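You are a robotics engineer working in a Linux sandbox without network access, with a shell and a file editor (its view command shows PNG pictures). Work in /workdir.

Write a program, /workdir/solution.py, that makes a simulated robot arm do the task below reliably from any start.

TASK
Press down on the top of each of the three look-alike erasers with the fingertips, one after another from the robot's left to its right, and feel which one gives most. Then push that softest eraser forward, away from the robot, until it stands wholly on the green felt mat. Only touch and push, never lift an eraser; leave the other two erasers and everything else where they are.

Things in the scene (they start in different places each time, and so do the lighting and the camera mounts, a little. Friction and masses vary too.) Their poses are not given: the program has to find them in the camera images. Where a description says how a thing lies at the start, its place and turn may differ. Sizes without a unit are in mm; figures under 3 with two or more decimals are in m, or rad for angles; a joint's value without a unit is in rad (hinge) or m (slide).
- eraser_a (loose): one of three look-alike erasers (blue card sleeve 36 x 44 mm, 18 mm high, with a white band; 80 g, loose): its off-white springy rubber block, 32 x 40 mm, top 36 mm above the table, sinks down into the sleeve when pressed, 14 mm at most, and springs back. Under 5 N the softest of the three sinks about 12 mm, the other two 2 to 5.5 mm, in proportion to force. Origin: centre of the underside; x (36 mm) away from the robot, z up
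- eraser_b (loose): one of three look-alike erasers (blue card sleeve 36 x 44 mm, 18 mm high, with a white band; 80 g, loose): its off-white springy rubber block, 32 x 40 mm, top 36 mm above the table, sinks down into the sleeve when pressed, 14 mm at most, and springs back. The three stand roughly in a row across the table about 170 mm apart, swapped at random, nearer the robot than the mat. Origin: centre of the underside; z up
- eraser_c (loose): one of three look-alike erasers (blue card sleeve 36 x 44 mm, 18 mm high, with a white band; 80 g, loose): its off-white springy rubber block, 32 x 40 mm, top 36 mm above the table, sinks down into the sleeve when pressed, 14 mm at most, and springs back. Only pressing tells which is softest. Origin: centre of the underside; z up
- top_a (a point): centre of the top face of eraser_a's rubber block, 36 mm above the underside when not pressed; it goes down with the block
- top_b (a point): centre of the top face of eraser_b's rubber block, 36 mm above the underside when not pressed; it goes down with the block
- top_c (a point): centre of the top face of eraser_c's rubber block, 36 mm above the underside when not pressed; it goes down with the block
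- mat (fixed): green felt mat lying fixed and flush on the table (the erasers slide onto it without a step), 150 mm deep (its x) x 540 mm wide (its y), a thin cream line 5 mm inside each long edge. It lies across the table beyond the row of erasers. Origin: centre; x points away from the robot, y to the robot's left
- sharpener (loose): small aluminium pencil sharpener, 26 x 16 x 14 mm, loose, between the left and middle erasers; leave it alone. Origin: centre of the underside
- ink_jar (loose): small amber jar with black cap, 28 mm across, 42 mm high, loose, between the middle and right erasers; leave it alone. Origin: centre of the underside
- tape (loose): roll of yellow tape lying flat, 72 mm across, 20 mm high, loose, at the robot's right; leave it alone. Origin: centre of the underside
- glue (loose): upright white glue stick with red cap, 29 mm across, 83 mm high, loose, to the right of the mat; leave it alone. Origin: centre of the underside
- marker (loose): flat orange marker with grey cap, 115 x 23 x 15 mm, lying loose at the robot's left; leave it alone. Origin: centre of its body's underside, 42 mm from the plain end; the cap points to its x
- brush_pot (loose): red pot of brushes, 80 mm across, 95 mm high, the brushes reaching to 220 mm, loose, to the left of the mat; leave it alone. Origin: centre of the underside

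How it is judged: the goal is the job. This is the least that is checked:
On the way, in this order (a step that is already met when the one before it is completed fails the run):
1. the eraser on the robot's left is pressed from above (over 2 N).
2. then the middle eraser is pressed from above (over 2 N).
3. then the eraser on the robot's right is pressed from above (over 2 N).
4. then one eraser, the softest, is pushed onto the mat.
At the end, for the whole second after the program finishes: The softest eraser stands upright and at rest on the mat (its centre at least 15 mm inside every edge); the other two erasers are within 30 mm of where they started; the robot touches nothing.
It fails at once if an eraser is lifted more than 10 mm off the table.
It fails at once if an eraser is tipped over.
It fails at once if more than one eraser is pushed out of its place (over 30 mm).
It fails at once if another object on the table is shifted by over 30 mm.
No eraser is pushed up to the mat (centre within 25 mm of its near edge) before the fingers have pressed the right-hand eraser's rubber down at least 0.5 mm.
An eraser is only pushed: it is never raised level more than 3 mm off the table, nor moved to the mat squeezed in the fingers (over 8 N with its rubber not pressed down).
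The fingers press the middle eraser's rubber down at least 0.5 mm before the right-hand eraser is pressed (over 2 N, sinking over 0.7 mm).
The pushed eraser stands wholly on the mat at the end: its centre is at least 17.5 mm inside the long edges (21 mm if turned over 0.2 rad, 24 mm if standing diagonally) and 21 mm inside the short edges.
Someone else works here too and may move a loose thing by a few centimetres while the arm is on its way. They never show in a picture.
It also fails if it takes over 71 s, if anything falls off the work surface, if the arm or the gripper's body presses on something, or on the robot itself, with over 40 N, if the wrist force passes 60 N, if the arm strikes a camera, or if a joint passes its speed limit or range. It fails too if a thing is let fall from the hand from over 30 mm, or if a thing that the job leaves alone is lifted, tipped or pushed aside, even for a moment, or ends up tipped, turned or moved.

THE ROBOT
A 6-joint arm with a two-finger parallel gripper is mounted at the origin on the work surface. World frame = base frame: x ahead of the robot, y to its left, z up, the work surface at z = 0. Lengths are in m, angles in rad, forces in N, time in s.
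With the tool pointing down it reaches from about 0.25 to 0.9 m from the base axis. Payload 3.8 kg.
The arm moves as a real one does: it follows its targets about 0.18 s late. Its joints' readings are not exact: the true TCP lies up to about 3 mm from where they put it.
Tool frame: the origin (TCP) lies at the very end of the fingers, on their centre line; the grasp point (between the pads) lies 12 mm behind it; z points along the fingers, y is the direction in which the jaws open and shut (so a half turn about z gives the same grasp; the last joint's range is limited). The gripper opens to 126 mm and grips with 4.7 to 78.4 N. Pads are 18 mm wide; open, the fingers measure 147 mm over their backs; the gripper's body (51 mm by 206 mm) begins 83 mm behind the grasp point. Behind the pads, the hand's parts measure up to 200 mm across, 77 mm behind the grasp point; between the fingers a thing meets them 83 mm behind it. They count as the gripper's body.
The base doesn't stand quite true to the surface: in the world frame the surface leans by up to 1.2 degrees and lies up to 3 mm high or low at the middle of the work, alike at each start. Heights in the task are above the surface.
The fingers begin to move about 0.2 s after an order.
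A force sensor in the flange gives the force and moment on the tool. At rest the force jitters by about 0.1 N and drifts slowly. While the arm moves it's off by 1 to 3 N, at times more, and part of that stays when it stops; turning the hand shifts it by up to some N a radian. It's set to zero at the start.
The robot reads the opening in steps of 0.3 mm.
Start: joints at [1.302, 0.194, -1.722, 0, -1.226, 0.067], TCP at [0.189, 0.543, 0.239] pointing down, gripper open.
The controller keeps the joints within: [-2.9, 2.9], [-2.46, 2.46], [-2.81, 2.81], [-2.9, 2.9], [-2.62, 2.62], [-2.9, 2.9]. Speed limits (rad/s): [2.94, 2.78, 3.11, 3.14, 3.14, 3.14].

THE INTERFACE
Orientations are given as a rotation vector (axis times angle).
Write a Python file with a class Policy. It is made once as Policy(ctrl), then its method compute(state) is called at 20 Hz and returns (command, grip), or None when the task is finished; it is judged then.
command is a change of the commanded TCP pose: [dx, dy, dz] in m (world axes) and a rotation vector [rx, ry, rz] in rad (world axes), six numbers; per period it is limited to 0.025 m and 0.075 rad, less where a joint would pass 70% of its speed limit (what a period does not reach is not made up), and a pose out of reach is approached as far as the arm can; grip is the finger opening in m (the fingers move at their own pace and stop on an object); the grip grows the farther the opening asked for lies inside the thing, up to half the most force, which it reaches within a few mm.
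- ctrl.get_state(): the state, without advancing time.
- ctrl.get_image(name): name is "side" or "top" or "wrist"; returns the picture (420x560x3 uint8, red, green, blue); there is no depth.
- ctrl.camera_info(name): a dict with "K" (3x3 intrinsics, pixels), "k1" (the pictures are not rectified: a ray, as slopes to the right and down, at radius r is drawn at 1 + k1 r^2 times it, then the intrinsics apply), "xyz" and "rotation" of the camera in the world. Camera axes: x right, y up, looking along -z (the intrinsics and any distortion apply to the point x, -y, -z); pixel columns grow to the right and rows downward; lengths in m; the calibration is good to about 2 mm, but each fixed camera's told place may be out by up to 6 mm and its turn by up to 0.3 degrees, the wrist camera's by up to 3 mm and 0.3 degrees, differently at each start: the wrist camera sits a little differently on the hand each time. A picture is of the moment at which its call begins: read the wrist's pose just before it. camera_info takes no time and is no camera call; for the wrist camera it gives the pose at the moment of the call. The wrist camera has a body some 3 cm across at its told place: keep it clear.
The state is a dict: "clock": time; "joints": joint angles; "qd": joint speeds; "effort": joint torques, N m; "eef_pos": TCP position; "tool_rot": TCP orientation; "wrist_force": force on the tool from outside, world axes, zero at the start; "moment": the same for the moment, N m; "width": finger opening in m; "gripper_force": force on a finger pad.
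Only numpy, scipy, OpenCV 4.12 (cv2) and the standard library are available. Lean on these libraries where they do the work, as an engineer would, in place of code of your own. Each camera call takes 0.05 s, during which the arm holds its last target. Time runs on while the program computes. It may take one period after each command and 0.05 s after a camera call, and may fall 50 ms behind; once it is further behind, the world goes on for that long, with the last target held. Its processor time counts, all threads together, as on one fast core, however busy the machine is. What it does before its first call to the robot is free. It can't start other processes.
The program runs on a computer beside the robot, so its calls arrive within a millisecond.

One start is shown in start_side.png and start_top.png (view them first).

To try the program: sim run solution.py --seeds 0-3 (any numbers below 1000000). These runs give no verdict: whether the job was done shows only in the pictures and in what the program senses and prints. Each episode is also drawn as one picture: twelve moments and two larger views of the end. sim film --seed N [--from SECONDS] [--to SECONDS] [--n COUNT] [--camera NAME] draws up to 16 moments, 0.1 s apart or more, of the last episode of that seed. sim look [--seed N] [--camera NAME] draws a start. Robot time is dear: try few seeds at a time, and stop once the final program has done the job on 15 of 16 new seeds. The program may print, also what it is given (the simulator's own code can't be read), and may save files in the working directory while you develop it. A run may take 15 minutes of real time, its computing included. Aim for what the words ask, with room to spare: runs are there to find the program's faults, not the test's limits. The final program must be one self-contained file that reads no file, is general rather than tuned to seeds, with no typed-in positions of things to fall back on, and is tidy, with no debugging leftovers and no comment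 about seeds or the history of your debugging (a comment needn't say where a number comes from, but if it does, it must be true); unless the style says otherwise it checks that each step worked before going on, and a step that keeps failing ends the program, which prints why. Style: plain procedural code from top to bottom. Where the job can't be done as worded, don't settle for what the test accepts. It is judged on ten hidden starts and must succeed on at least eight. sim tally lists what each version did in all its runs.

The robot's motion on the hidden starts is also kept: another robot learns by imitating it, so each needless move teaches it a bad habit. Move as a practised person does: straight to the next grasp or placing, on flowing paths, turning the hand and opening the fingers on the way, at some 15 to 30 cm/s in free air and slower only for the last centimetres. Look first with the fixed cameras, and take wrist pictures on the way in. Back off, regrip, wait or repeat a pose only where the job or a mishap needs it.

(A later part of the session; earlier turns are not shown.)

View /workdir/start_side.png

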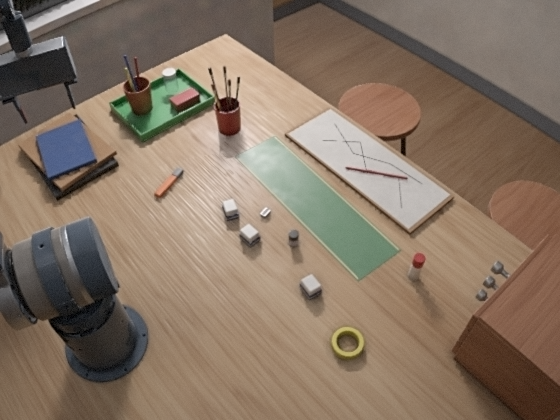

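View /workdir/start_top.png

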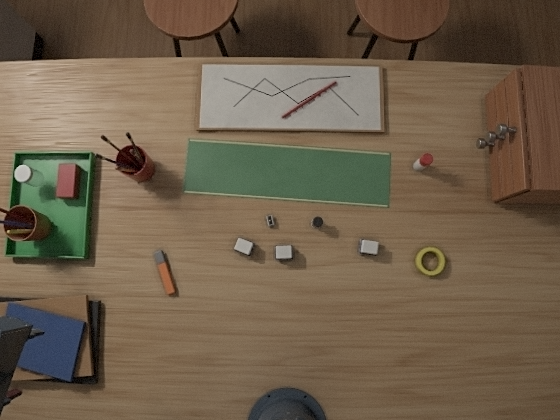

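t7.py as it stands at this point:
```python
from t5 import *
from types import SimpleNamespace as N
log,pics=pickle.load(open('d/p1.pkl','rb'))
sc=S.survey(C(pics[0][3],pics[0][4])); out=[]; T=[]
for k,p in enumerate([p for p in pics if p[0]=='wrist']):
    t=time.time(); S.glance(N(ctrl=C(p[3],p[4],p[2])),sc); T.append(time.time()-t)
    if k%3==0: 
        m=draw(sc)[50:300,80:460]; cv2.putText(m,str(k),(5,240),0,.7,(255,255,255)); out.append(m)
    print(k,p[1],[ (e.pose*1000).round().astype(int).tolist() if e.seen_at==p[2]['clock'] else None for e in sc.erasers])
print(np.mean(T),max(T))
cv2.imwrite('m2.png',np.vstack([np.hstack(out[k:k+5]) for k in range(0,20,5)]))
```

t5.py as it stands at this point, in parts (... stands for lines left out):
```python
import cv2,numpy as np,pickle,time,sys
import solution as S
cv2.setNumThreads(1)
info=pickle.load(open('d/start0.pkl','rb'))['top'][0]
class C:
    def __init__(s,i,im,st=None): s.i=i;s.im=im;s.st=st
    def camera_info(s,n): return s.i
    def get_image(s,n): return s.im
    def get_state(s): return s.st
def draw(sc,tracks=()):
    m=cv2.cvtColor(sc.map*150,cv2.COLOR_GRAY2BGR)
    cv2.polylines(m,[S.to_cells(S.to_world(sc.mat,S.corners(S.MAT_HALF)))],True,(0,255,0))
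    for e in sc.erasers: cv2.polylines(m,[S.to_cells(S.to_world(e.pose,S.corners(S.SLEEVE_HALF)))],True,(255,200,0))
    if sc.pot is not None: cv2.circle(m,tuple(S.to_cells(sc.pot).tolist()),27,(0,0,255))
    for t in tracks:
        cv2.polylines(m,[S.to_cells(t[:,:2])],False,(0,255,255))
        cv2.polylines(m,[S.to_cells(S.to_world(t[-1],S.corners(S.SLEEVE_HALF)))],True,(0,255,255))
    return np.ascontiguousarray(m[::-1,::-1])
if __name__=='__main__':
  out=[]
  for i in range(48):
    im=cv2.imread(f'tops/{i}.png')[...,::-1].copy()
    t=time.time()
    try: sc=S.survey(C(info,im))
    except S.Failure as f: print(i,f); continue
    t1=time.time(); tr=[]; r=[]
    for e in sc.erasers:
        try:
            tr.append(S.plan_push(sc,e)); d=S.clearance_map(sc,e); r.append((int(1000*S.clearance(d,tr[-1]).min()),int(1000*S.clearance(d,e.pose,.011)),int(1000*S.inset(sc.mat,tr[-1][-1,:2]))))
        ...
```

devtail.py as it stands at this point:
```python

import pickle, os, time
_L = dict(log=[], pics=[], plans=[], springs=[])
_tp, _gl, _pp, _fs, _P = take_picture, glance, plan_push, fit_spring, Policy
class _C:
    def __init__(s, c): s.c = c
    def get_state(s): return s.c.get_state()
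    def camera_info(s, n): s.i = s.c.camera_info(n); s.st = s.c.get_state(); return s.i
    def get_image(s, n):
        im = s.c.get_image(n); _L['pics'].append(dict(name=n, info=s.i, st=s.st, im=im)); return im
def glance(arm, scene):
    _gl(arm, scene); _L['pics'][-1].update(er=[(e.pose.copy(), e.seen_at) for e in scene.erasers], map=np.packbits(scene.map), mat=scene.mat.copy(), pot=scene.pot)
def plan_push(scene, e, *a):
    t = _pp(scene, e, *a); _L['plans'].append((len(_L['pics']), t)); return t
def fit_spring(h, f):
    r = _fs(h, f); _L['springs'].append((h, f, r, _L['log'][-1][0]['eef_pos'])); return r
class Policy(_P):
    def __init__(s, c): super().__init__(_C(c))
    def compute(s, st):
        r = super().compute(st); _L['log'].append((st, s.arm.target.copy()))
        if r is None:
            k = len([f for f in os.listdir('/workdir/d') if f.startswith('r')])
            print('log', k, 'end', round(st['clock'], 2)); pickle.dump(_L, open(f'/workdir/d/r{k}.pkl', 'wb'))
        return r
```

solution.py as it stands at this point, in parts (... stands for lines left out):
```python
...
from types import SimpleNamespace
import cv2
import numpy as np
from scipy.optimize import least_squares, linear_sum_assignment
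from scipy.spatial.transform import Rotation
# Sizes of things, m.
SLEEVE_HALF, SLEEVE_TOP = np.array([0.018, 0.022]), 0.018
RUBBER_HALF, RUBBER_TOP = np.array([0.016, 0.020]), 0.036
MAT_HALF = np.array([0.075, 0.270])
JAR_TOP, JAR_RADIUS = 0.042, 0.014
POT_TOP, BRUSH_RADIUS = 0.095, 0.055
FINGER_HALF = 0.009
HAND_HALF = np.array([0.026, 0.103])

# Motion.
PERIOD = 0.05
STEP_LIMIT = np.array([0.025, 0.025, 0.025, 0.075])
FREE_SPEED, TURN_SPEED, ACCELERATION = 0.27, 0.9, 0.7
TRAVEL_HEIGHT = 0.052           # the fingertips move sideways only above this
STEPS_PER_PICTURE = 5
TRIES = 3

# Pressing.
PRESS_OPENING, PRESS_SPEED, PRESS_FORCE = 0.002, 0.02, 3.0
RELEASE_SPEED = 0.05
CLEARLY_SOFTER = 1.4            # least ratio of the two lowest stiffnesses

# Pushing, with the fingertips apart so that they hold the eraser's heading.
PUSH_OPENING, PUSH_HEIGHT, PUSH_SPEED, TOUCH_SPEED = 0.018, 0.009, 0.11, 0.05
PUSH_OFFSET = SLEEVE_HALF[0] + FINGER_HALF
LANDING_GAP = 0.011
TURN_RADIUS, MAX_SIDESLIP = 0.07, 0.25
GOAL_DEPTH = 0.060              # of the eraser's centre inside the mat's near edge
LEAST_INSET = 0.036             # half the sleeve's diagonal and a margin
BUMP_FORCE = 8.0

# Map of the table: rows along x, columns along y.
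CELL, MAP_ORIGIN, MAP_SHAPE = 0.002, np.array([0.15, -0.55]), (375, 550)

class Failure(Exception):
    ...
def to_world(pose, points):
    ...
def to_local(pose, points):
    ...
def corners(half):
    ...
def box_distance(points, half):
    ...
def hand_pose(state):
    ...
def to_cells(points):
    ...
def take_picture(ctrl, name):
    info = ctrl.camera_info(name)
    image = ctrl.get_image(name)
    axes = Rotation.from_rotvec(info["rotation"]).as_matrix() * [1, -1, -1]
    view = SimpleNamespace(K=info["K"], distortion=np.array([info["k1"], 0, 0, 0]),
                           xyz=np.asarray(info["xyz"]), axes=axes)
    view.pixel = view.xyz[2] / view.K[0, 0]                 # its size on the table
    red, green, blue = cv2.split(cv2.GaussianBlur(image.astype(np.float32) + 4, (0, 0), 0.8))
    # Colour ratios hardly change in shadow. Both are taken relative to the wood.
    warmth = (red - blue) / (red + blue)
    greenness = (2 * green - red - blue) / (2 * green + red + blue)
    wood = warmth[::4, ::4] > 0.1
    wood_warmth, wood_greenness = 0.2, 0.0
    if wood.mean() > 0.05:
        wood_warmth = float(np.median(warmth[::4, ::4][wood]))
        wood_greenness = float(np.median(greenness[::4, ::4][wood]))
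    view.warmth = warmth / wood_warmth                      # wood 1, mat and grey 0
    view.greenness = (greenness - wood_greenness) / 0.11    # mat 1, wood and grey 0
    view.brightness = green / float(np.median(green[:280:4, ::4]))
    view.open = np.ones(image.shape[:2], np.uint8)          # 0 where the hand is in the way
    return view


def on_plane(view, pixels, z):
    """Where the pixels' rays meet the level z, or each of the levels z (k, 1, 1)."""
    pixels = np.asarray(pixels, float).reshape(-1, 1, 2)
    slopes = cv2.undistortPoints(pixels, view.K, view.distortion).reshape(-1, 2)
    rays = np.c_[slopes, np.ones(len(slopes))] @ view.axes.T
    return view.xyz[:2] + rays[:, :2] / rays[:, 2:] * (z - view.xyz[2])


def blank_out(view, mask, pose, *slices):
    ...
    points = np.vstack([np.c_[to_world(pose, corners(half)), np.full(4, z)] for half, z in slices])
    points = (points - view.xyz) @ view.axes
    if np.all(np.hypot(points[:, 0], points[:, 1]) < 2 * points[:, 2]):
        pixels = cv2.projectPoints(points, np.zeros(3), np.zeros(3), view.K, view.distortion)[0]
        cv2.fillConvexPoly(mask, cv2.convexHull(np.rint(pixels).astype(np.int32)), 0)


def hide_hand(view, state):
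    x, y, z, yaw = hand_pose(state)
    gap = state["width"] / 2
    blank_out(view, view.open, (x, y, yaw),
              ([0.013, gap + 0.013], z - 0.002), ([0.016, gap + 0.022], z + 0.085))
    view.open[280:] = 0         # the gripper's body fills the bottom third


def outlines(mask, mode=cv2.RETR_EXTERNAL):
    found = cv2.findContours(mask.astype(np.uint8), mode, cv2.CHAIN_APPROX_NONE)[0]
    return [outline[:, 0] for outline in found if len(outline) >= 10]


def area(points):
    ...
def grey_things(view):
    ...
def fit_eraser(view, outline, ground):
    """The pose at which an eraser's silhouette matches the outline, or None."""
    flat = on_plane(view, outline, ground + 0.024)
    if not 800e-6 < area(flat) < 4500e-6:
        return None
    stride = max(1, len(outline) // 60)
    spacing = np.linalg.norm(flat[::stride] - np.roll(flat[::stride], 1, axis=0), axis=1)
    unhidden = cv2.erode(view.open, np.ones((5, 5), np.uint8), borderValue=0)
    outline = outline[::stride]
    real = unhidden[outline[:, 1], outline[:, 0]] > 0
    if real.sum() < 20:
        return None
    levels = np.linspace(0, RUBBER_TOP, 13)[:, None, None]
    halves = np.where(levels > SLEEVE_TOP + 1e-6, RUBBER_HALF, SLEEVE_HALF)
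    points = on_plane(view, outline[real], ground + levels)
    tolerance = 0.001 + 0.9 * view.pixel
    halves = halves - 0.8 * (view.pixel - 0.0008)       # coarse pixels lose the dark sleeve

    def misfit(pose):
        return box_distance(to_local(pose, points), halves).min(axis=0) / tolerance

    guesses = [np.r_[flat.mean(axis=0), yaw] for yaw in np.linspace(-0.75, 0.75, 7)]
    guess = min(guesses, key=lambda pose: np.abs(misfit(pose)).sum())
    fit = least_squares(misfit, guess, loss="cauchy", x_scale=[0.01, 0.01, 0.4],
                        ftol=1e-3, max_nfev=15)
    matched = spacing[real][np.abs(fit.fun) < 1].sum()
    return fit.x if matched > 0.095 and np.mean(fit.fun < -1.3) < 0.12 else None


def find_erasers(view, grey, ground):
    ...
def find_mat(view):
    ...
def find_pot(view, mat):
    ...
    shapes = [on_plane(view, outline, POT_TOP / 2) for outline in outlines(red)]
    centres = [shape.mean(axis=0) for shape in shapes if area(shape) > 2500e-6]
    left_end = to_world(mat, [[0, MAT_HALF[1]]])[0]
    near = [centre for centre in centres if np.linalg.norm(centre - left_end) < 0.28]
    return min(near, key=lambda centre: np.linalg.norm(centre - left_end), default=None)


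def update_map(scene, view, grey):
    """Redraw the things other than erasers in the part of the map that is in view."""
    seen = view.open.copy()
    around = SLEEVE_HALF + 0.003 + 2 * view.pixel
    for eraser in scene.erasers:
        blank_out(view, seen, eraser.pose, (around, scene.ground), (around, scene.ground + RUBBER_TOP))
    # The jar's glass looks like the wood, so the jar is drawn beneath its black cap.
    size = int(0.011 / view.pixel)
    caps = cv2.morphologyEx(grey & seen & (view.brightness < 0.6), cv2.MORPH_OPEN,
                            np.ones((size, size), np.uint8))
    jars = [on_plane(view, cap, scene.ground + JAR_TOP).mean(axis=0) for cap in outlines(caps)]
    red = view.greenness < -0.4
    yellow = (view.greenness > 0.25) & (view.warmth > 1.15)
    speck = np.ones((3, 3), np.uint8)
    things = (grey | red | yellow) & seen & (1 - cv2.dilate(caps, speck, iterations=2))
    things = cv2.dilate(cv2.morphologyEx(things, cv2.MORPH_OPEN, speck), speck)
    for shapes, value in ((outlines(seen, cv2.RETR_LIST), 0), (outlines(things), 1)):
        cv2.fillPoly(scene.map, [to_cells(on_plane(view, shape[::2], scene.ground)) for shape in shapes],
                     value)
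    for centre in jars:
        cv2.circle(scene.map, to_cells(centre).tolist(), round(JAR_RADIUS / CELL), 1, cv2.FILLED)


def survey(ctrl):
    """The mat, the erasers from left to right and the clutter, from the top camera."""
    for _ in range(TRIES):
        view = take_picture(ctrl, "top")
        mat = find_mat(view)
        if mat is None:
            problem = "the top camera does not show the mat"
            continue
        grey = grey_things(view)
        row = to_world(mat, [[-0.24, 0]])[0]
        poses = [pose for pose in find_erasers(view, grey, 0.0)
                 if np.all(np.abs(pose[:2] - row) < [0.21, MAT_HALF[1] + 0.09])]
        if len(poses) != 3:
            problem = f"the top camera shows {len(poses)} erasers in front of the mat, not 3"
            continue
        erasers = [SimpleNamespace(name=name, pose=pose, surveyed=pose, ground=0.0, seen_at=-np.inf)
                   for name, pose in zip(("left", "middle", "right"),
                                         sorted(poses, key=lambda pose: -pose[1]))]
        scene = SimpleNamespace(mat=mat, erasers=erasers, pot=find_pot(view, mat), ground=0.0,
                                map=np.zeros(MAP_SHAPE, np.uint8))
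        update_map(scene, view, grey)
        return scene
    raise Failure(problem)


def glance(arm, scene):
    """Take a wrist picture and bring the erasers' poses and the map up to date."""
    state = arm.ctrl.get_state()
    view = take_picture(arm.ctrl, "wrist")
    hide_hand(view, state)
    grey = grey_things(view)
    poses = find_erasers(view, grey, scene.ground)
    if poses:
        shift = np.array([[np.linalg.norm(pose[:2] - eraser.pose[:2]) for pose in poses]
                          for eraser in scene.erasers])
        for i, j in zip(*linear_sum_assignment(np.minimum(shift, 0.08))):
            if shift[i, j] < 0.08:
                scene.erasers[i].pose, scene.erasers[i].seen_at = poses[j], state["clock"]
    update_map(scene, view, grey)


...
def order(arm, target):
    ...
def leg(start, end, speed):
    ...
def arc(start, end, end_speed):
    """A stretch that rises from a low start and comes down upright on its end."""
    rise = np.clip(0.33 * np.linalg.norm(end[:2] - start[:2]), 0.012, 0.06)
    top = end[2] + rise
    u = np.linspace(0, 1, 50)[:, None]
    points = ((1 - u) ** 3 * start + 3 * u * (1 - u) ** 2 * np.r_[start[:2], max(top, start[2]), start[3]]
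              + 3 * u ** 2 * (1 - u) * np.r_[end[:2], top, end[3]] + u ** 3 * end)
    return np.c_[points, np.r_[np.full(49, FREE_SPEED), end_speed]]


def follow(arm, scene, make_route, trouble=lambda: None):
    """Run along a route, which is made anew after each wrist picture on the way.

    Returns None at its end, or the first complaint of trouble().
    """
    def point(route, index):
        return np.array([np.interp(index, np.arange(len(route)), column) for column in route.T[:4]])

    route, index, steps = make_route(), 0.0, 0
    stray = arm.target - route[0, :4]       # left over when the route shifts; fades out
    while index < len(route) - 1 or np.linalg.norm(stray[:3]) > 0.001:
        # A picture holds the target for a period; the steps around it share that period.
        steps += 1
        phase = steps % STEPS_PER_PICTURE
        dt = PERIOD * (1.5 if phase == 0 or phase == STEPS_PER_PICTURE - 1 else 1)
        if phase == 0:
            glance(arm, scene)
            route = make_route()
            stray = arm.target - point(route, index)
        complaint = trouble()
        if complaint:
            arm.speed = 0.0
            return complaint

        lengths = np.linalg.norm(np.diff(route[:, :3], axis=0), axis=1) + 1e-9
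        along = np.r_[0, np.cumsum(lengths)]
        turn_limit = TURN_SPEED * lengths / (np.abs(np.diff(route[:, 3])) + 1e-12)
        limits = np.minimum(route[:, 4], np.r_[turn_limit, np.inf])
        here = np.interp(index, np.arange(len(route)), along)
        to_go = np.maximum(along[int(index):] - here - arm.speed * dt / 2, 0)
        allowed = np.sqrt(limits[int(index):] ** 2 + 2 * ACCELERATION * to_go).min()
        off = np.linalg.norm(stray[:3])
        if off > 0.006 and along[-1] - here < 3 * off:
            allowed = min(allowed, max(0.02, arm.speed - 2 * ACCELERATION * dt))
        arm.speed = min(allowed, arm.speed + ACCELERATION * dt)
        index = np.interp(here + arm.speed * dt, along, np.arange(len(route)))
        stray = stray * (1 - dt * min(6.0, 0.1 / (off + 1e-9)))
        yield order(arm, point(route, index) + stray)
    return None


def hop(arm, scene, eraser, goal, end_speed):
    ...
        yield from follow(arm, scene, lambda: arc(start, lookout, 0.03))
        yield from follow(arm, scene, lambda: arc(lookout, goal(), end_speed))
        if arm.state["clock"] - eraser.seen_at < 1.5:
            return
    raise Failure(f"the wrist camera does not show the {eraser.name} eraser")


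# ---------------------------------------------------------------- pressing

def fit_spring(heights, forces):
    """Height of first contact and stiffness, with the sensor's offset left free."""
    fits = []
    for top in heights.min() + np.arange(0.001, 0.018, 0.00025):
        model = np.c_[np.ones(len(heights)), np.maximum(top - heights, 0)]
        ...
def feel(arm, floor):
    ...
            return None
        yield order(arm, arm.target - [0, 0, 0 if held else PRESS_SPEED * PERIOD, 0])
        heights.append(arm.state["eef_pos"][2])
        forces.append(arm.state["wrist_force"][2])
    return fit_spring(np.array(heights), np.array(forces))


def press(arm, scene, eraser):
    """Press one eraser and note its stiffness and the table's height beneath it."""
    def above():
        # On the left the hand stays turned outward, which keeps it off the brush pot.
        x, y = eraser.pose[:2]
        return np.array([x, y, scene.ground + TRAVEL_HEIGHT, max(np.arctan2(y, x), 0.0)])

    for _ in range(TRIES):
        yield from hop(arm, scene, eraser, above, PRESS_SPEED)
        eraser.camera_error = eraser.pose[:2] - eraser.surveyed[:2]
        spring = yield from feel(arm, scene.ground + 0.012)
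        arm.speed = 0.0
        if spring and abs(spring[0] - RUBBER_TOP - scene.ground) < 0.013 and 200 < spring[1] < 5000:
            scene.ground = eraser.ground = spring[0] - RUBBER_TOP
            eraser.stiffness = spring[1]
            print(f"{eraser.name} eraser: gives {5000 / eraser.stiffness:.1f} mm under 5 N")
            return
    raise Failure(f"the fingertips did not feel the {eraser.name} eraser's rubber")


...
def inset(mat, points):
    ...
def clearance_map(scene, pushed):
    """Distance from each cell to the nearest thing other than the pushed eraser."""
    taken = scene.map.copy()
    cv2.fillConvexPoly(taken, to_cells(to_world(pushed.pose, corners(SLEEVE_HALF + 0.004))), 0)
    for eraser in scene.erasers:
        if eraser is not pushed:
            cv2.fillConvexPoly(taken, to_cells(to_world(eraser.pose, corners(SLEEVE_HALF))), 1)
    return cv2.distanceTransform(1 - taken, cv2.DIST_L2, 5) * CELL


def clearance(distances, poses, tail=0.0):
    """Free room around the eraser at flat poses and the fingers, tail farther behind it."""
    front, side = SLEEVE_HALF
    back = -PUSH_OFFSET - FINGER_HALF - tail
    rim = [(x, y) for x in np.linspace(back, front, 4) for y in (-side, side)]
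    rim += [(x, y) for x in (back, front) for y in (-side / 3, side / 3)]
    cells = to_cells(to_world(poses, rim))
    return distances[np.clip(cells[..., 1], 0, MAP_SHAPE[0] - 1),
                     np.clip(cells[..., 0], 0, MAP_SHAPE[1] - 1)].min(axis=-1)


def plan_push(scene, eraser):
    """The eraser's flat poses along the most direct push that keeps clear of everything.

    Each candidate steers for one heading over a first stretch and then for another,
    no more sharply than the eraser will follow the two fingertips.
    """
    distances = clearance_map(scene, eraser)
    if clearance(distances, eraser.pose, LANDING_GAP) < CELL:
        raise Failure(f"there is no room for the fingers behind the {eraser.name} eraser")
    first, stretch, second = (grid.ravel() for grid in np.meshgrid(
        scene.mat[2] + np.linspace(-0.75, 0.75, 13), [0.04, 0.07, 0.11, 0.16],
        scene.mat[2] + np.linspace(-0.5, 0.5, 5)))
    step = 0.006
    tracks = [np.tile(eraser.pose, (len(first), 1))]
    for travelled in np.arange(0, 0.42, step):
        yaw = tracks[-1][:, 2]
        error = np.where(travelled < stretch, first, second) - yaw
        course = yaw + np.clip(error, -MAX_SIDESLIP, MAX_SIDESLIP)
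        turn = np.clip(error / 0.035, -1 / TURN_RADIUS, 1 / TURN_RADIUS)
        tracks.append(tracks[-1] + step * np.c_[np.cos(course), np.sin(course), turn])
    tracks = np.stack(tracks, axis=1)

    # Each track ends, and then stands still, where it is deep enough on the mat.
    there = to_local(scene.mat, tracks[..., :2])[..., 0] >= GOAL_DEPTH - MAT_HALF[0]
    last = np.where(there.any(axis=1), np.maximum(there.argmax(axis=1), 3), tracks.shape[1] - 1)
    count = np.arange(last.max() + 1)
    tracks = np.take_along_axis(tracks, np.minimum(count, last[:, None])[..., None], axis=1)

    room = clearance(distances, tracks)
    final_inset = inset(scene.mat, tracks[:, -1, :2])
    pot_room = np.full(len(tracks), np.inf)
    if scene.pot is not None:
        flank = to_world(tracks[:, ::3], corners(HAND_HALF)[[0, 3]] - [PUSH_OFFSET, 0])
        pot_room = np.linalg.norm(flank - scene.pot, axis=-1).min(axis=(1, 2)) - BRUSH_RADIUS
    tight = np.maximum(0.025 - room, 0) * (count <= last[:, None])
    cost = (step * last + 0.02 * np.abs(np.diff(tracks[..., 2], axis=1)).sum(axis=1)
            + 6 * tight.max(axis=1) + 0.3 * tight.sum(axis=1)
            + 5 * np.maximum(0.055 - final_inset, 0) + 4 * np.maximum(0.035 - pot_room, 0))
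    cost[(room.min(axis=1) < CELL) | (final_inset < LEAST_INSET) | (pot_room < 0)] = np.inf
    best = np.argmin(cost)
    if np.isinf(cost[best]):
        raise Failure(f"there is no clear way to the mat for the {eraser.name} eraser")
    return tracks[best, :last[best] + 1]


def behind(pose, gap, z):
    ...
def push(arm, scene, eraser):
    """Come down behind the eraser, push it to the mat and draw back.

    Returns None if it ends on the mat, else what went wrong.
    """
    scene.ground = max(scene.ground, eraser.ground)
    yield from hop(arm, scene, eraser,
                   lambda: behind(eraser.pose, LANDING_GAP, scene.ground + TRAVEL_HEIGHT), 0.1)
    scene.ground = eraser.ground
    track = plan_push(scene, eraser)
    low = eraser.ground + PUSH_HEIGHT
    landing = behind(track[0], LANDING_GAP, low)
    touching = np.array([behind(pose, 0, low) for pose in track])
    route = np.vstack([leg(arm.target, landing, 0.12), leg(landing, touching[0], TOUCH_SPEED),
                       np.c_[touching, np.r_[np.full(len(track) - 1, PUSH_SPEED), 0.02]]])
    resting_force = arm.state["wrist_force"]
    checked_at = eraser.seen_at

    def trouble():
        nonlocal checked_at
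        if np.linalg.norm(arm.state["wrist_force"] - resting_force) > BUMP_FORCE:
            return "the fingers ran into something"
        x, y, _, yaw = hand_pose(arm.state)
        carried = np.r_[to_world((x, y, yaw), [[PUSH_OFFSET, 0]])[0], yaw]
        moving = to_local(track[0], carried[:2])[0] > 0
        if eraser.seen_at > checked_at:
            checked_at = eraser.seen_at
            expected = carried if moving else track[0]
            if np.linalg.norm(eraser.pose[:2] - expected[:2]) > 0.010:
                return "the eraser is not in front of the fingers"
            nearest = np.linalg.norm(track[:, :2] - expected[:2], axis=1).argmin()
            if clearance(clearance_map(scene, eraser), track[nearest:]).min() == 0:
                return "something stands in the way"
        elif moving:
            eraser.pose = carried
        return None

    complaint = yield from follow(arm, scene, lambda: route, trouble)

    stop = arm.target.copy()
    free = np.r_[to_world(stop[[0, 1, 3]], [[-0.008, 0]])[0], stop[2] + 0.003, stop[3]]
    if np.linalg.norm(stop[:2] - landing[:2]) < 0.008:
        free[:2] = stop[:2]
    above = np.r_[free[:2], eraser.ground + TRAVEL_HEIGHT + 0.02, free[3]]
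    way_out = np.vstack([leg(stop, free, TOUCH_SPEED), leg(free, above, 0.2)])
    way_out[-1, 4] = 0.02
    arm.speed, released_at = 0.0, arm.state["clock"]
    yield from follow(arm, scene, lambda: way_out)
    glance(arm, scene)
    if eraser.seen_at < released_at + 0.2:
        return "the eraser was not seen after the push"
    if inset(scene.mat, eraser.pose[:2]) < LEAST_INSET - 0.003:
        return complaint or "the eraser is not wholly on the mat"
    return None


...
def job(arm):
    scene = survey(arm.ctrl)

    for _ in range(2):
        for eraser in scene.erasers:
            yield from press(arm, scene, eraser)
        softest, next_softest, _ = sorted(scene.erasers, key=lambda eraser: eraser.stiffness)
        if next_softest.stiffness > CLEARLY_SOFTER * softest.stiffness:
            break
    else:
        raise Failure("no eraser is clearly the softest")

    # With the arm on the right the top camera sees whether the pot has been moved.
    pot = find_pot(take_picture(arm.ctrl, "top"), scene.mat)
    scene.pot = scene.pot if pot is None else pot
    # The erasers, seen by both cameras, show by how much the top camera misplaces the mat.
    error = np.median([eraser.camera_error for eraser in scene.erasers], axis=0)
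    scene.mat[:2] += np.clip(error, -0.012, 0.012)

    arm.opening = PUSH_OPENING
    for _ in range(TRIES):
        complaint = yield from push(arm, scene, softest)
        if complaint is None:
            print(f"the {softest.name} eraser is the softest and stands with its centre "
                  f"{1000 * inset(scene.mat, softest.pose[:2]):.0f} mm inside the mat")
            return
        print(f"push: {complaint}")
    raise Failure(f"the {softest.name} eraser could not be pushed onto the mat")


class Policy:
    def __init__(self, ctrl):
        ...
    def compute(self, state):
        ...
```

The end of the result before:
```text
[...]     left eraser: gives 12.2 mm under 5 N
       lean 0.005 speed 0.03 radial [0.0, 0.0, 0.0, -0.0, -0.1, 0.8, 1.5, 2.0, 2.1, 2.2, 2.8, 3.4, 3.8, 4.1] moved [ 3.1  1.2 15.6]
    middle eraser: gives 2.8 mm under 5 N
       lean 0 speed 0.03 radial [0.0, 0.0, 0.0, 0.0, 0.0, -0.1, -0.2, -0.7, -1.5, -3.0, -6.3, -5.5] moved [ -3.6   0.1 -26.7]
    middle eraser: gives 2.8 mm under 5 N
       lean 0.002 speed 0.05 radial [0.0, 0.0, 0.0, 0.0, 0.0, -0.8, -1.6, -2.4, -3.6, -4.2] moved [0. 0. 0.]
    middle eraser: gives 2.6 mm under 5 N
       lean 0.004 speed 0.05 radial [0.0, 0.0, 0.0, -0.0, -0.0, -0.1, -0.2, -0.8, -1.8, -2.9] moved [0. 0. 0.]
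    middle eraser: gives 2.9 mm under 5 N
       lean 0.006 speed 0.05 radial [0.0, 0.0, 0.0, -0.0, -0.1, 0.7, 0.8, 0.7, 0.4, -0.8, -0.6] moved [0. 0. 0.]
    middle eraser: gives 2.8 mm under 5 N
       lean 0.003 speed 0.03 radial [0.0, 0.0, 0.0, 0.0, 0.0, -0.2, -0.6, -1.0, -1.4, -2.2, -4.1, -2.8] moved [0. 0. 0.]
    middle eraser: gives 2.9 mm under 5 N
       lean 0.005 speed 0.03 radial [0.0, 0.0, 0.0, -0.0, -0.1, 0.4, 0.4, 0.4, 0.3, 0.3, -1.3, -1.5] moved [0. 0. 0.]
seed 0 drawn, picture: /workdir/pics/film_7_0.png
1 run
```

```bash
cd /workdir; cat > t8.py <<'E'
from t5 import *
orig=S.least_squares
def ls(*a,**k):
    f=orig(*a,**k); print('   ',f.x.round(3),'med %.2f in %.2f inside %.2f n%d pts %d'%(np.median(f.fun),np.mean(abs(f.fun)<1),np.mean(f.fun<-1.3),f.nfev,len(f.fun))); return f
S.least_squares=ls
out=[]
fr=[]
for k in (0,1,2):
    L=pickle.load(open(f'd/r{k}.pkl','rb'))
    for q in L['pics']:
        if 'er' in q:
            hp=S.hand_pose(q['st'])
            for e,t in q['er']:
                if np.linalg.norm(e[:2]-hp[:2])<.045 and abs(t-q['st']['clock'])>1e-6 and hp[2]>.045: fr.append(q)
for q in fr[:20]:
    v=S.take_picture(C(q['info'],q['im']),'w'); S.hide_hand(v,q['st']); g=S.grey_things(v); print(len(out),q['st']['clock'],q['st']['eef_pos'].round(3)); print(len(S.find_erasers(v,g,0.003)))
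    b=cv2.resize(q['im'][160:300,180:370,::-1],None,fx=2,fy=2,interpolation=cv2.INTER_CUBIC)
    for m,c in ((v.open,(0,255,0)),(g,(0,0,255))):
        G=cv2.resize(m[160:300,180:370],None,fx=2,fy=2,interpolation=cv2.INTER_NEAREST)
        cv2.drawContours(b,cv2.findContours(G,0,1)[0],-1,c)
    out.append(b)
while len(out)%5: out.append(out[0]*0)
cv2.imwrite('m.png',np.vstack([np.hstack(out[k:k+5]) for k in range(0,len(out),5)]))
E
python3 t8.py
```

View /workdir/m.png

```text
0 4.1 [0.434 0.139 0.049]
    [0.437 0.142 1.076] med -0.18 in 0.53 inside 0.21 n10 pts 43
    [0.498 0.023 0.25 ] med -0.01 in 0.88 inside 0.00 n5 pts 65
1
1 6.7 [0.492 0.021 0.049]
    [ 0.467 -0.12   0.071] med -0.07 in 1.00 inside 0.00 n13 pts 45
    [ 0.491  0.02  -1.048] med 0.58 in 0.43 inside 0.18 n8 pts 44
1
2 5.3 [ 0.426 -0.023  0.078]
    [ 0.425 -0.035 -0.931] med -0.78 in 0.38 inside 0.45 n15 pts 40
    [0.425 0.139 0.084] med -1.76 in 0.28 inside 0.52 n9 pts 85
    [ 0.517 -0.248 -0.313] med 0.07 in 1.00 inside 0.00 n15 pts 50
0
3 7.25 [ 0.416 -0.032  0.05 ]
    [ 0.416 -0.032 -0.014] med 0.02 in 1.00 inside 0.00 n14 pts 43
    [ 0.417  0.169 -0.04 ] med -0.65 in 0.40 inside 0.42 n10 pts 43
    [0.43  0.126 0.009] med -2.74 in 0.21 inside 0.60 n15 pts 78
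0
4 10.2 [ 0.509 -0.244  0.05 ]
0
5 11.1 [ 0.453 -0.045  0.105]
    [0.429 0.142 0.374] med -1.32 in 0.31 inside 0.53 n13 pts 51
    [ 0.511 -0.253 -0.327] med 0.04 in 1.00 inside 0.00 n10 pts 78
1
6 4.2 [0.476 0.173 0.047]
0
7 6.75 [0.461 0.029 0.05 ]
    [ 0.474 -0.072 -0.618] med -4.09 in 0.34 inside 0.63 n12 pts 70
    [0.463 0.032 1.056] med 0.33 in 0.41 inside 0.17 n14 pts 46
    [ 0.488 -0.177 -0.199] med 0.10 in 0.98 inside 0.00 n15 pts 41
    [0.475 0.172 0.198] med -0.14 in 0.98 inside 0.00 n6 pts 65
1
```

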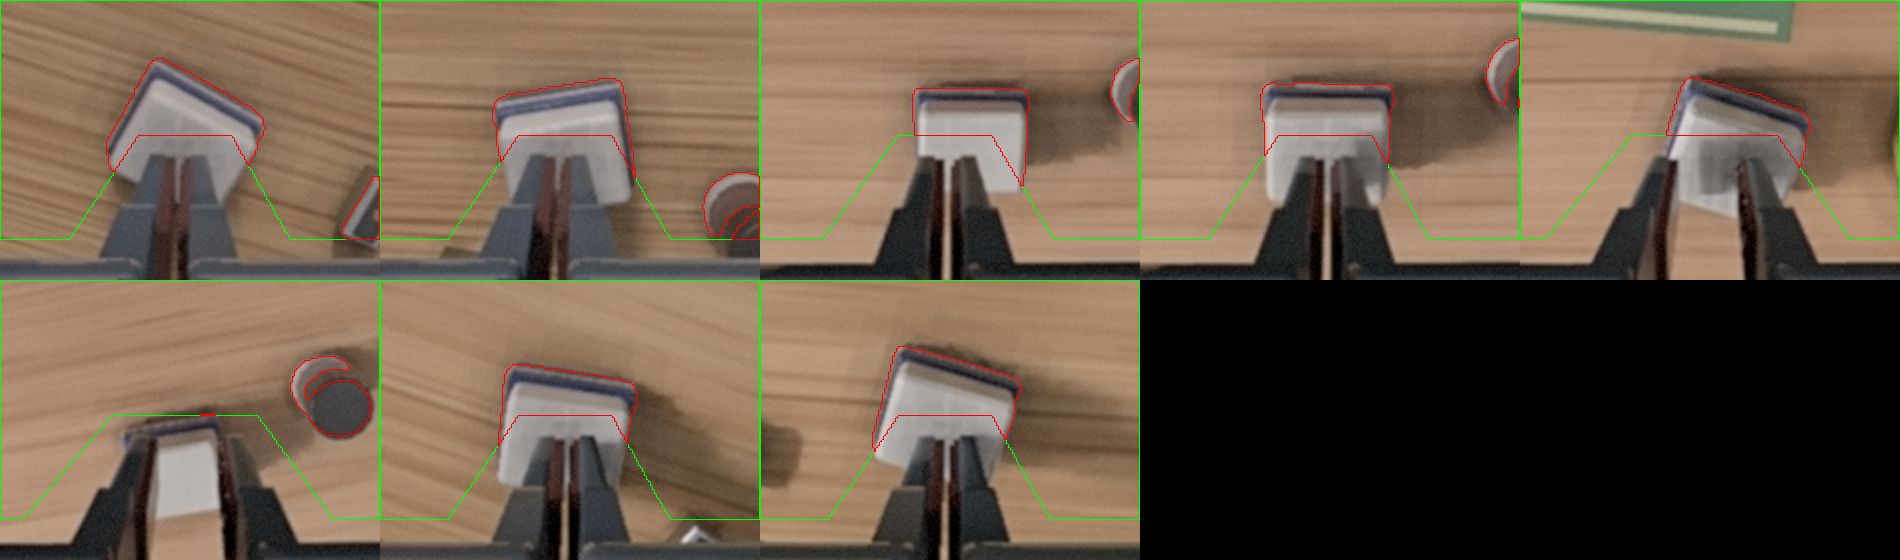

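```bash
cd /workdir; python3 - <<'E'
s=open('solution.py').read()
def rep(a,b):
    global s
    assert s.count(a)==1,(s.count(a),a); s=s.replace(a,b)
def between(a,b,new):
    global s
    i=s.index(a); j=s.index(b,i); s=s[:i]+new+s[j:]
rep("([0.013, gap + 0.013], z - 0.002), ([0.016, gap + 0.022], z + 0.085))","([0.011, gap + 0.011], z), ([0.016, gap + 0.019], z + 0.085))")
rep("if not 800e-6 < area(flat) < 4500e-6:","if not 600e-6 < area(flat) < 4500e-6:")
rep("""    guesses = [np.r_[flat.mean(axis=0), yaw] for yaw in np.linspace(-0.75, 0.75, 7)]
""","""    # Where the hand or the picture's border cuts the outline, the centre lies towards the cut.
    centres = [flat.mean(axis=0)]
    if not real.all():
        cut = flat[::stride][~real].mean(axis=0) - centres[0]
        centres += [centres[0] + cut / np.linalg.norm(cut) * way for way in (0.005, 0.010)]
    guesses = [np.r_[centre, yaw] for centre in centres for yaw in np.linspace(-0.75, 0.75, 7)]
""")
rep("""    matched = spacing[real][np.abs(fit.fun) < 1].sum()
    return fit.x if matched > 0.095 and np.mean(fit.fun < -1.3) < 0.12 else None
""","""    matches = np.abs(fit.fun) < 1
    length = spacing[real][matches].sum()
    whole = length > 0.1 and np.mean(fit.fun < -1.3) < 0.12     # perhaps joined to a neighbour
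    part = length > 0.08 and matches.mean() > 0.9
    return fit.x if whole or part else None
""")
between("def update_map","def survey",'''def update_map(scene, view, grey):
    """Redraw the things other than erasers in the part of the map that is in view."""
    seen = view.open.copy()
    for eraser in scene.erasers:
        doubt = 0.003 + 2 * view.pixel if eraser.seen_at == view.clock else 0.035
        blank_out(view, seen, eraser.pose, (SLEEVE_HALF + doubt, scene.ground),
                  (SLEEVE_HALF + doubt, scene.ground + RUBBER_TOP))
    red = view.greenness < -0.4
    yellow = (view.greenness > 0.25) & (view.warmth > 1.15)
    things = (grey | red | yellow) & seen

    # The jar's glass looks like the wood, so the jar is drawn beneath its black cap.
    size = int(0.011 / view.pixel)
    black = cv2.morphologyEx(things & grey & (view.brightness < 0.6), cv2.MORPH_OPEN,
                             cv2.getStructuringElement(cv2.MORPH_ELLIPSE, (size, size)))
    jars = []
    for cap in outlines(black):
        disc = on_plane(view, cap, scene.ground + JAR_TOP)
        centre, radius = cv2.minEnclosingCircle(disc.astype(np.float32))
        if 0.011 - 2 * view.pixel < radius < JAR_RADIUS + 0.002 and area(disc) > 2.2 * radius ** 2:
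            jars.append(np.array(centre))
            cv2.fillPoly(things, [cap], 0)
            cv2.polylines(things, [cap], True, 0, 5)

    speck = np.ones((3, 3), np.uint8)
    things = cv2.dilate(cv2.morphologyEx(things, cv2.MORPH_OPEN, speck), speck)
    for shapes, value in ((outlines(seen, cv2.RETR_LIST), 0), (outlines(things), 1)):
        shapes = [to_cells(on_plane(view, shape[::2], scene.ground)) for shape in shapes]
        cv2.fillPoly(scene.map, shapes, value)
    for centre in jars:
        cv2.circle(scene.map, to_cells(centre).tolist(), round(JAR_RADIUS / CELL), 1, cv2.FILLED)


''')
rep("""    info = ctrl.camera_info(name)
    image""","""    state, info = ctrl.get_state(), ctrl.camera_info(name)
    image""")
rep("""xyz=np.asarray(info["xyz"]), axes=axes)""","""xyz=np.asarray(info["xyz"]), axes=axes, clock=state["clock"])""")
between("    view.open = np.ones(image","def on_plane",'''    view.open = np.ones(image.shape[:2], np.uint8)          # 0 where the hand is in the way
    if name == "wrist":
        x, y, z, yaw = hand_pose(state)
        gap = state["width"] / 2
        blank_out(view, view.open, (x, y, yaw),
                  ([0.011, gap + 0.011], z), ([0.016, gap + 0.019], z + 0.085))
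        view.open[BODY_ROW:] = 0
    return view


''')
between("def hide_hand","def outlines","")
rep("green[:280:4, ::4]","green[:BODY_ROW:4, ::4]")
rep("HAND_HALF = np.array([0.026, 0.103])\n","HAND_HALF = np.array([0.026, 0.103])\nBODY_ROW = 280                  # the gripper's body fills a wrist picture below this row\n")
rep("ground=0.0, seen_at=-np.inf)","seen_at=view.clock)")
rep("""    state = arm.ctrl.get_state()
    view = take_picture(arm.ctrl, "wrist")
    hide_hand(view, state)
""","""    view = take_picture(arm.ctrl, "wrist")
""")
rep("""poses[j], state["clock"]""","poses[j], view.clock")
rep("""    rise = np.clip(0.33 * np.linalg.norm(end[:2] - start[:2]), 0.012, 0.06)
    top = end[2] + rise
""","""    distance = np.linalg.norm(end[:2] - start[:2])
    top = end[2] + np.clip(0.33 * distance, 0.018, 0.06)
    speed = np.clip(2.2 * distance, 0.12, FREE_SPEED)
""")
rep("np.full(49, FREE_SPEED), end_speed","np.full(49, speed), end_speed")
rep("trouble=lambda: None","watch=lambda: None")
rep("Returns None at its end, or the first complaint of trouble().","watch() is called at each step. Returns its first complaint, or None at the route's end.")
rep("complaint = trouble()","complaint = watch()")
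between("def hop","# ---------------------------------------------------------------- pressing",'''def hop(arm, scene, eraser, goal, end_speed, opening):
    """Fly to goal(), a hand pose at travel height that moves with the eraser."""
    def set_fingers():
        if arm.state["eef_pos"][2] > scene.ground + RUBBER_TOP + 0.002:
            arm.opening = opening

    for _ in range(TRIES):
        start = arm.target.copy()
        clear = np.r_[start[:2], max(start[2], scene.ground + TRAVEL_HEIGHT), start[3]]
        rise = leg(start, clear, FREE_SPEED)
        yield from follow(arm, scene, lambda: np.vstack([rise, arc(clear, goal(), end_speed)]),
                          set_fingers)
        if arm.state["clock"] - eraser.seen_at < 1.5:
            return
        # Not seen on the way in: look from higher up and farther back.
        lookout = arc(arm.target, arm.target + [-0.04, 0, 0.06, 0], 0.03)
        yield from follow(arm, scene, lambda: lookout)
    raise Failure(f"the wrist camera does not show the {eraser.name} eraser")


''')
rep("RELEASE_SPEED = 0.05\n","RELEASE_SPEED, RELEASE_LEAN = 0.04, 0.0045\n")
rep("def press(arm",'''def release(arm, scene):
    """Let the rubber spring back.

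    The elbow sticks for a moment when the arm turns back, which would drag the eraser
    towards the base; aiming a little outward makes the fingertips rise straight.
    """
    start = arm.target.copy()
    leaning = start + np.r_[RELEASE_LEAN * start[:2] / np.linalg.norm(start[:2]), 0.003, 0]
    free = np.r_[leaning[:2], max(leaning[2], scene.ground + RUBBER_TOP + 0.003), start[3]]
    route = np.vstack([leg(start, leaning, 1.5 * RELEASE_SPEED), leg(leaning, free, RELEASE_SPEED)])
    yield from follow(arm, scene, lambda: route)


def press(arm''')
rep("above, PRESS_SPEED)","above, PRESS_SPEED, PRESS_OPENING)")
rep("""mm under 5 N")
            return""","""mm under 5 N")
            eraser.seen_at = arm.state["clock"]
            yield from release(arm, scene)
            return""")
# planner
rep("LANDING_GAP = 0.011\nTURN_RADIUS, MAX_SIDESLIP = 0.07, 0.25\n","LANDING_GAP, TIGHT_GAP = 0.011, 0.007\nTURN_RADIUS = 0.07\nSIDESLIPS = (0.25, 0.5)         # angle between course and heading: usual, and in a tight spot\n")
rep("""    taken = scene.map.copy()
    cv2.fillConvexPoly(taken, to_cells(to_world(pushed.pose, corners(SLEEVE_HALF + 0.004))), 0)
""","""    taken = scene.map.copy()
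    cv2.fillConvexPoly(taken, to_cells(to_world(pushed.pose, corners(SLEEVE_HALF + 0.004))), 0)
    taken = cv2.morphologyEx(taken, cv2.MORPH_OPEN, np.ones((3, 3), np.uint8))
""")
between("    front, side = SLEEVE_HALF","    cells = to_cells(to_world(poses","""    front, side = SLEEVE_HALF
    back, fingers = -PUSH_OFFSET - FINGER_HALF - tail, PUSH_OPENING / 2 + 0.010
    rim = ([(front, y) for y in np.linspace(-side, side, 4)]
           + [(x, y) for x in (0, -front) for y in (-side, side)]
           + [(back, y) for y in np.linspace(-fingers, fingers, 4)])
""")
rep('''    """The eraser's flat poses along the most direct push that keeps clear of everything.

''','''    """The most direct push that keeps clear of everything.

    Returns the gap at which to come down and the eraser's flat poses along the way.
''')
between("    if clearance(distances, eraser.pose, LANDING_GAP)","    step = 0.006","""    gap = LANDING_GAP if clearance(distances, eraser.pose, LANDING_GAP) > 0.006 else TIGHT_GAP
    if clearance(distances, eraser.pose, gap) < CELL:
        raise Failure(f"there is no room for the fingers behind the {eraser.name} eraser")
    first, stretch, second, sideslip = (grid.ravel() for grid in np.meshgrid(
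        scene.mat[2] + np.array([-1, -0.7, -0.45, -0.27, -0.12, 0, 0.12, 0.27, 0.45, 0.7, 1]),
        [0.035, 0.06, 0.1, 0.16], scene.mat[2] + np.linspace(-0.5, 0.5, 5), SIDESLIPS))
""")
rep("np.clip(error, -MAX_SIDESLIP, MAX_SIDESLIP)","np.clip(error, -sideslip, sideslip)")
rep("            + 6 * tight.max","            + 0.2 * sideslip + 6 * tight.max")
rep("return tracks[best, :last[best] + 1]","return gap, tracks[best, :last[best] + 1]")
between("    scene.ground = max(scene.ground, eraser.ground)","    low = eraser","""    scene.ground = max(scene.ground, eraser.ground)
    yield from hop(arm, scene, eraser,
                   lambda: behind(eraser.pose, LANDING_GAP, scene.ground + TRAVEL_HEIGHT),
                   LANDING_SPEED, PUSH_OPENING)
    scene.ground = eraser.ground
    gap, track = plan_push(scene, eraser)
""")
rep("behind(track[0], LANDING_GAP, low)","behind(track[0], gap, low)")
rep("leg(arm.target, landing, 0.12)","leg(arm.target, landing, LANDING_SPEED)")
rep("PUSH_OPENING, PUSH_HEIGHT, PUSH_SPEED, TOUCH_SPEED = 0.018, 0.009, 0.11, 0.05\n","PUSH_OPENING, PUSH_HEIGHT = 0.018, 0.009\nLANDING_SPEED, TOUCH_SPEED, PUSH_SPEED = 0.1, 0.05, 0.11\n")
rep("    arm.opening = PUSH_OPENING\n    for","    for")
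open('solution.py','w').write(s)
E
sed -i 's/tr.append(S.plan_push(sc,e))/tr.append(S.plan_push(sc,e)[1])/' t5.py
sed -i "s/_L\['plans'\].append((len(_L\['pics'\]), t))/_L['plans'].append((len(_L['pics']), t[1]))/" devtail.py
sed -i "s/S.take_picture(C(q\['info'\],q\['im'\]),'w'); S.hide_hand(v,q\['st'\])/S.take_picture(C(q['info'],q['im'],q['st']),'wrist')/" t8.py
sed -i "s/def __init__(s,i,im,st=None)/def __init__(s,i,im,st={'clock':0})/" t5.py
python3 t5.py | cut -c1-70; python3 t8.py; python3 t7.py | tail -1
```

View /workdir/m2.png

```text
0 0.048 0.023 [(19, 39, 64), (33, 36, 62), (35, 35, 57)] [0.73320863 0
1 0.060 0.018 [(44, 44, 60), (22, 22, 63), (36, 36, 61)] [0.64928421 0
2 0.052 0.017 [(30, 30, 60), (32, 32, 60), (64, 64, 61)] [0.70905745 0
3 0.078 0.019 [(30, 30, 60), (40, 40, 64), (38, 48, 64)] [0.7427743  0
4 0.062 0.021 [(49, 49, 62), (27, 43, 63), (24, 34, 62)] [0.705192   0
5 0.043 0.020 [(74, 74, 61), (37, 38, 60), (50, 50, 60)] [0.65617963 0
6 0.053 0.019 [(91, 91, 55), (26, 26, 63), (78, 81, 61)] [0.64237785 0
7 0.060 0.020 [(23, 39, 61), (34, 39, 60), (40, 40, 62)] [0.72833919 0
8 0.043 0.018 [(32, 32, 60), (58, 58, 61), (51, 51, 61)] [0.69145308 0
9 0.038 0.023 [(60, 60, 57), (40, 42, 60), (38, 101, 60)] [0.70814974 
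10 0.049 0.020 [(35, 31, 63), (22, 22, 60), (31, 21, 60)] [0.67833698 
11 0.058 0.017 [(32, 32, 60), (38, 38, 64), (19, 19, 54)] [0.65346698 
12 0.033 0.020 [(56, 82, 65), (24, 72, 61), (54, 81, 56)] [0.73181903 
13 0.072 0.020 [(40, 46, 63), (29, 36, 61), (34, 28, 59)] [0.60053423 
14 0.046 0.019 [(49, 49, 63), (26, 26, 62), (64, 67, 62)] [0.70273828 
15 0.050 0.020 [(45, 52, 63), (40, 40, 60), (21, 52, 61)] [0.64272096 
16 0.046 0.020 [(25, 28, 62), (45, 45, 61), (34, 35, 60)] [0.6825526  
17 0.046 0.020 [(34, 47, 63), (18, 29, 60), (23, 31, 61)] [0.68719722 
18 0.059 0.019 [(46, 46, 60), (30, 30, 61), (64, 64, 61)] [0.64544498 
19 0.049 0.019 [(33, 34, 60), (30, 28, 60), (48, 50, 59)] [0.68786403 
20 0.051 0.016 [(37, 27, 65), (25, 19, 64), (39, 39, 60)] [0.63754831 
21 0.043 0.019 [(52, 52, 60), (38, 41, 61), (41, 41, 60)] [0.62707707 
22 0.049 0.018 [(48, 46, 55), (28, 30, 63), (65, 66, 64)] [0.64561966 
23 0.044 0.019 [(71, 80, 62), (55, 55, 60), (38, 38, 58)] [0.66855873 
24 0.058 0.019 [(8, 28, 62), (30, 30, 63), (42, 63, 61)] [0.61423428 0
25 0.047 0.019 [(18, 33, 60), (27, 61, 60), (47, 55, 60)] [0.68934438 
26 0.052 0.017 [(54, 54, 63), (48, 49, 63), (29, 30, 60)] [0.66130106 
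27 0.056 0.019 [(61, 61, 60), (31, 22, 61), (75, 75, 63)] [0.69535139 
28 0.056 0.019 [(100, 103, 60), (26, 26, 61), (38, 35, 59)] [0.6806065
29 0.042 0.018 [(9, 4, 60), (40, 70, 60), (25, 70, 62)] [0.61138546 0.
30 0.043 0.018 [(32, 35, 62), (47, 47, 64), (28, 58, 63)] [0.59395794 
31 0.046 0.020 [(27, 27, 60), (58, 54, 60), (43, 75, 63)] [0.65137027 
32 0.045 0.016 [(57, 55, 64), (54, 54, 60), (25, 33, 64)] [0.66027928 
33 0.046 0.019 [(26, 52, 64), (37, 40, 63), (42, 42, 60)] [0.721595   
34 0.041 0.018 [(36, 38, 65), (75, 76, 61), (77, 77, 61)] [0.66684932 
35 0.040 0.018 [(93, 93, 55), (22, 19, 62), (43, 41, 60)] [0.64183843 
36 0.034 0.015 [(49, 49, 60), (28, 28, 60), (8, 30, 63)] [0.72205225 0
37 0.051 0.020 [(28, 85, 62), (47, 47, 60), (26, 30, 56)] [0.67844235 
38 0.045 0.019 [(23, 32, 61), (46, 46, 60), (46, 48, 59)] [0.71332957 
39 0.041 0.017 [(19, 21, 61), (38, 50, 60), (60, 62, 61)] [0.66098594 
40 0.055 0.019 [(45, 51, 58), (42, 42, 62), (30, 31, 62)] [0.62702013 
41 0.043 0.020 [(94, 101, 57), (44, 47, 64), (26, 28, 62)] [0.68713642
42 0.043 0.019 [(86, 86, 58), (39, 39, 63), (27, 33, 64)] [0.67824765 
43 0.034 0.018 [(24, 35, 53), (38, 50, 62), (58, 58, 60)] [0.63106274 
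44 0.070 0.017 [(34, 34, 60), (34, 34, 64), (56, 55, 62)] [0.64830215 
45 0.041 0.018 [(68, 68, 60), (58, 59, 60), (64, 57, 64)] [0.61102454 
46 0.054 0.020 [(30, 21, 64), (36, 36, 65), (86, 99, 60)] [0.68179261 
47 0.049 0.019 [(47, 49, 60), (46, 46, 64), (30, 23, 60)] [0.66224205 
0 4.1 [0.434 0.139 0.049]
    [ 0.437  0.141 -0.209] med -0.04 in 1.00 inside 0.00 n7 pts 46
    [0.498 0.023 0.25 ] med -0.01 in 0.88 inside 0.00 n5 pts 65
2
1 6.7 [0.492 0.021 0.049]
    [ 0.467 -0.12   0.071] med -0.07 in 1.00 inside 0.00 n10 pts 45
    [0.492 0.021 0.221] med 0.11 in 1.00 inside 0.00 n8 pts 50
2
2 5.3 [ 0.426 -0.023  0.078]
    [ 0.42  -0.032  0.01 ] med 0.02 in 1.00 inside 0.00 n8 pts 43
    [0.425 0.139 0.084] med -1.76 in 0.28 inside 0.52 n9 pts 85
    [0.421 0.14  1.111] med -0.30 in 0.54 inside 0.35 n15 pts 65
    [ 0.517 -0.248 -0.313] med 0.07 in 1.00 inside 0.00 n13 pts 50
1
3 7.25 [ 0.416 -0.032  0.05 ]
    [ 0.416 -0.032 -0.015] med -0.02 in 1.00 inside 0.00 n5 pts 50
    [ 0.416  0.169 -0.338] med -0.19 in 0.74 inside 0.26 n15 pts 43
    [0.43  0.126 0.009] med -2.74 in 0.21 inside 0.60 n15 pts 78
1
4 10.2 [ 0.509 -0.244  0.05 ]
    [ 0.508 -0.252 -0.315] med 0.24 in 0.95 inside 0.00 n7 pts 39
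1
5 11.1 [ 0.453 -0.045  0.105]
    [0.43  0.143 0.483] med -1.84 in 0.25 inside 0.55 n7 pts 51
    [ 0.468 -0.097 -1.057] med 0.52 in 0.19 inside 0.28 n7 pts 78
    [ 0.511 -0.253 -0.327] med 0.04 in 1.00 inside 0.00 n10 pts 78
1
6 4.2 [0.476 0.173 0.047]
    [0.474 0.174 0.2  ] med -0.01 in 1.00 inside 0.00 n8 pts 47
    [0.487 0.284 1.374] med -0.85 in 0.52 inside 0.48 n9 pts 69
1
7 6.75 [0.461 0.029 0.05 ]
    [ 0.474 -0.072 -0.618] med -4.09 in 0.34 inside 0.63 n12 pts 70
    [ 0.463  0.031 -0.216] med 0.01 in 1.00 inside 0.00 n6 pts 49
    [ 0.489 -0.178 -0.087] med 0.23 in 1.00 inside 0.00 n14 pts 41
    [0.475 0.172 0.198] med -0.14 in 0.98 inside 0.00 n6 pts 65
3
0.018533357258500725 0.026090383529663086
```

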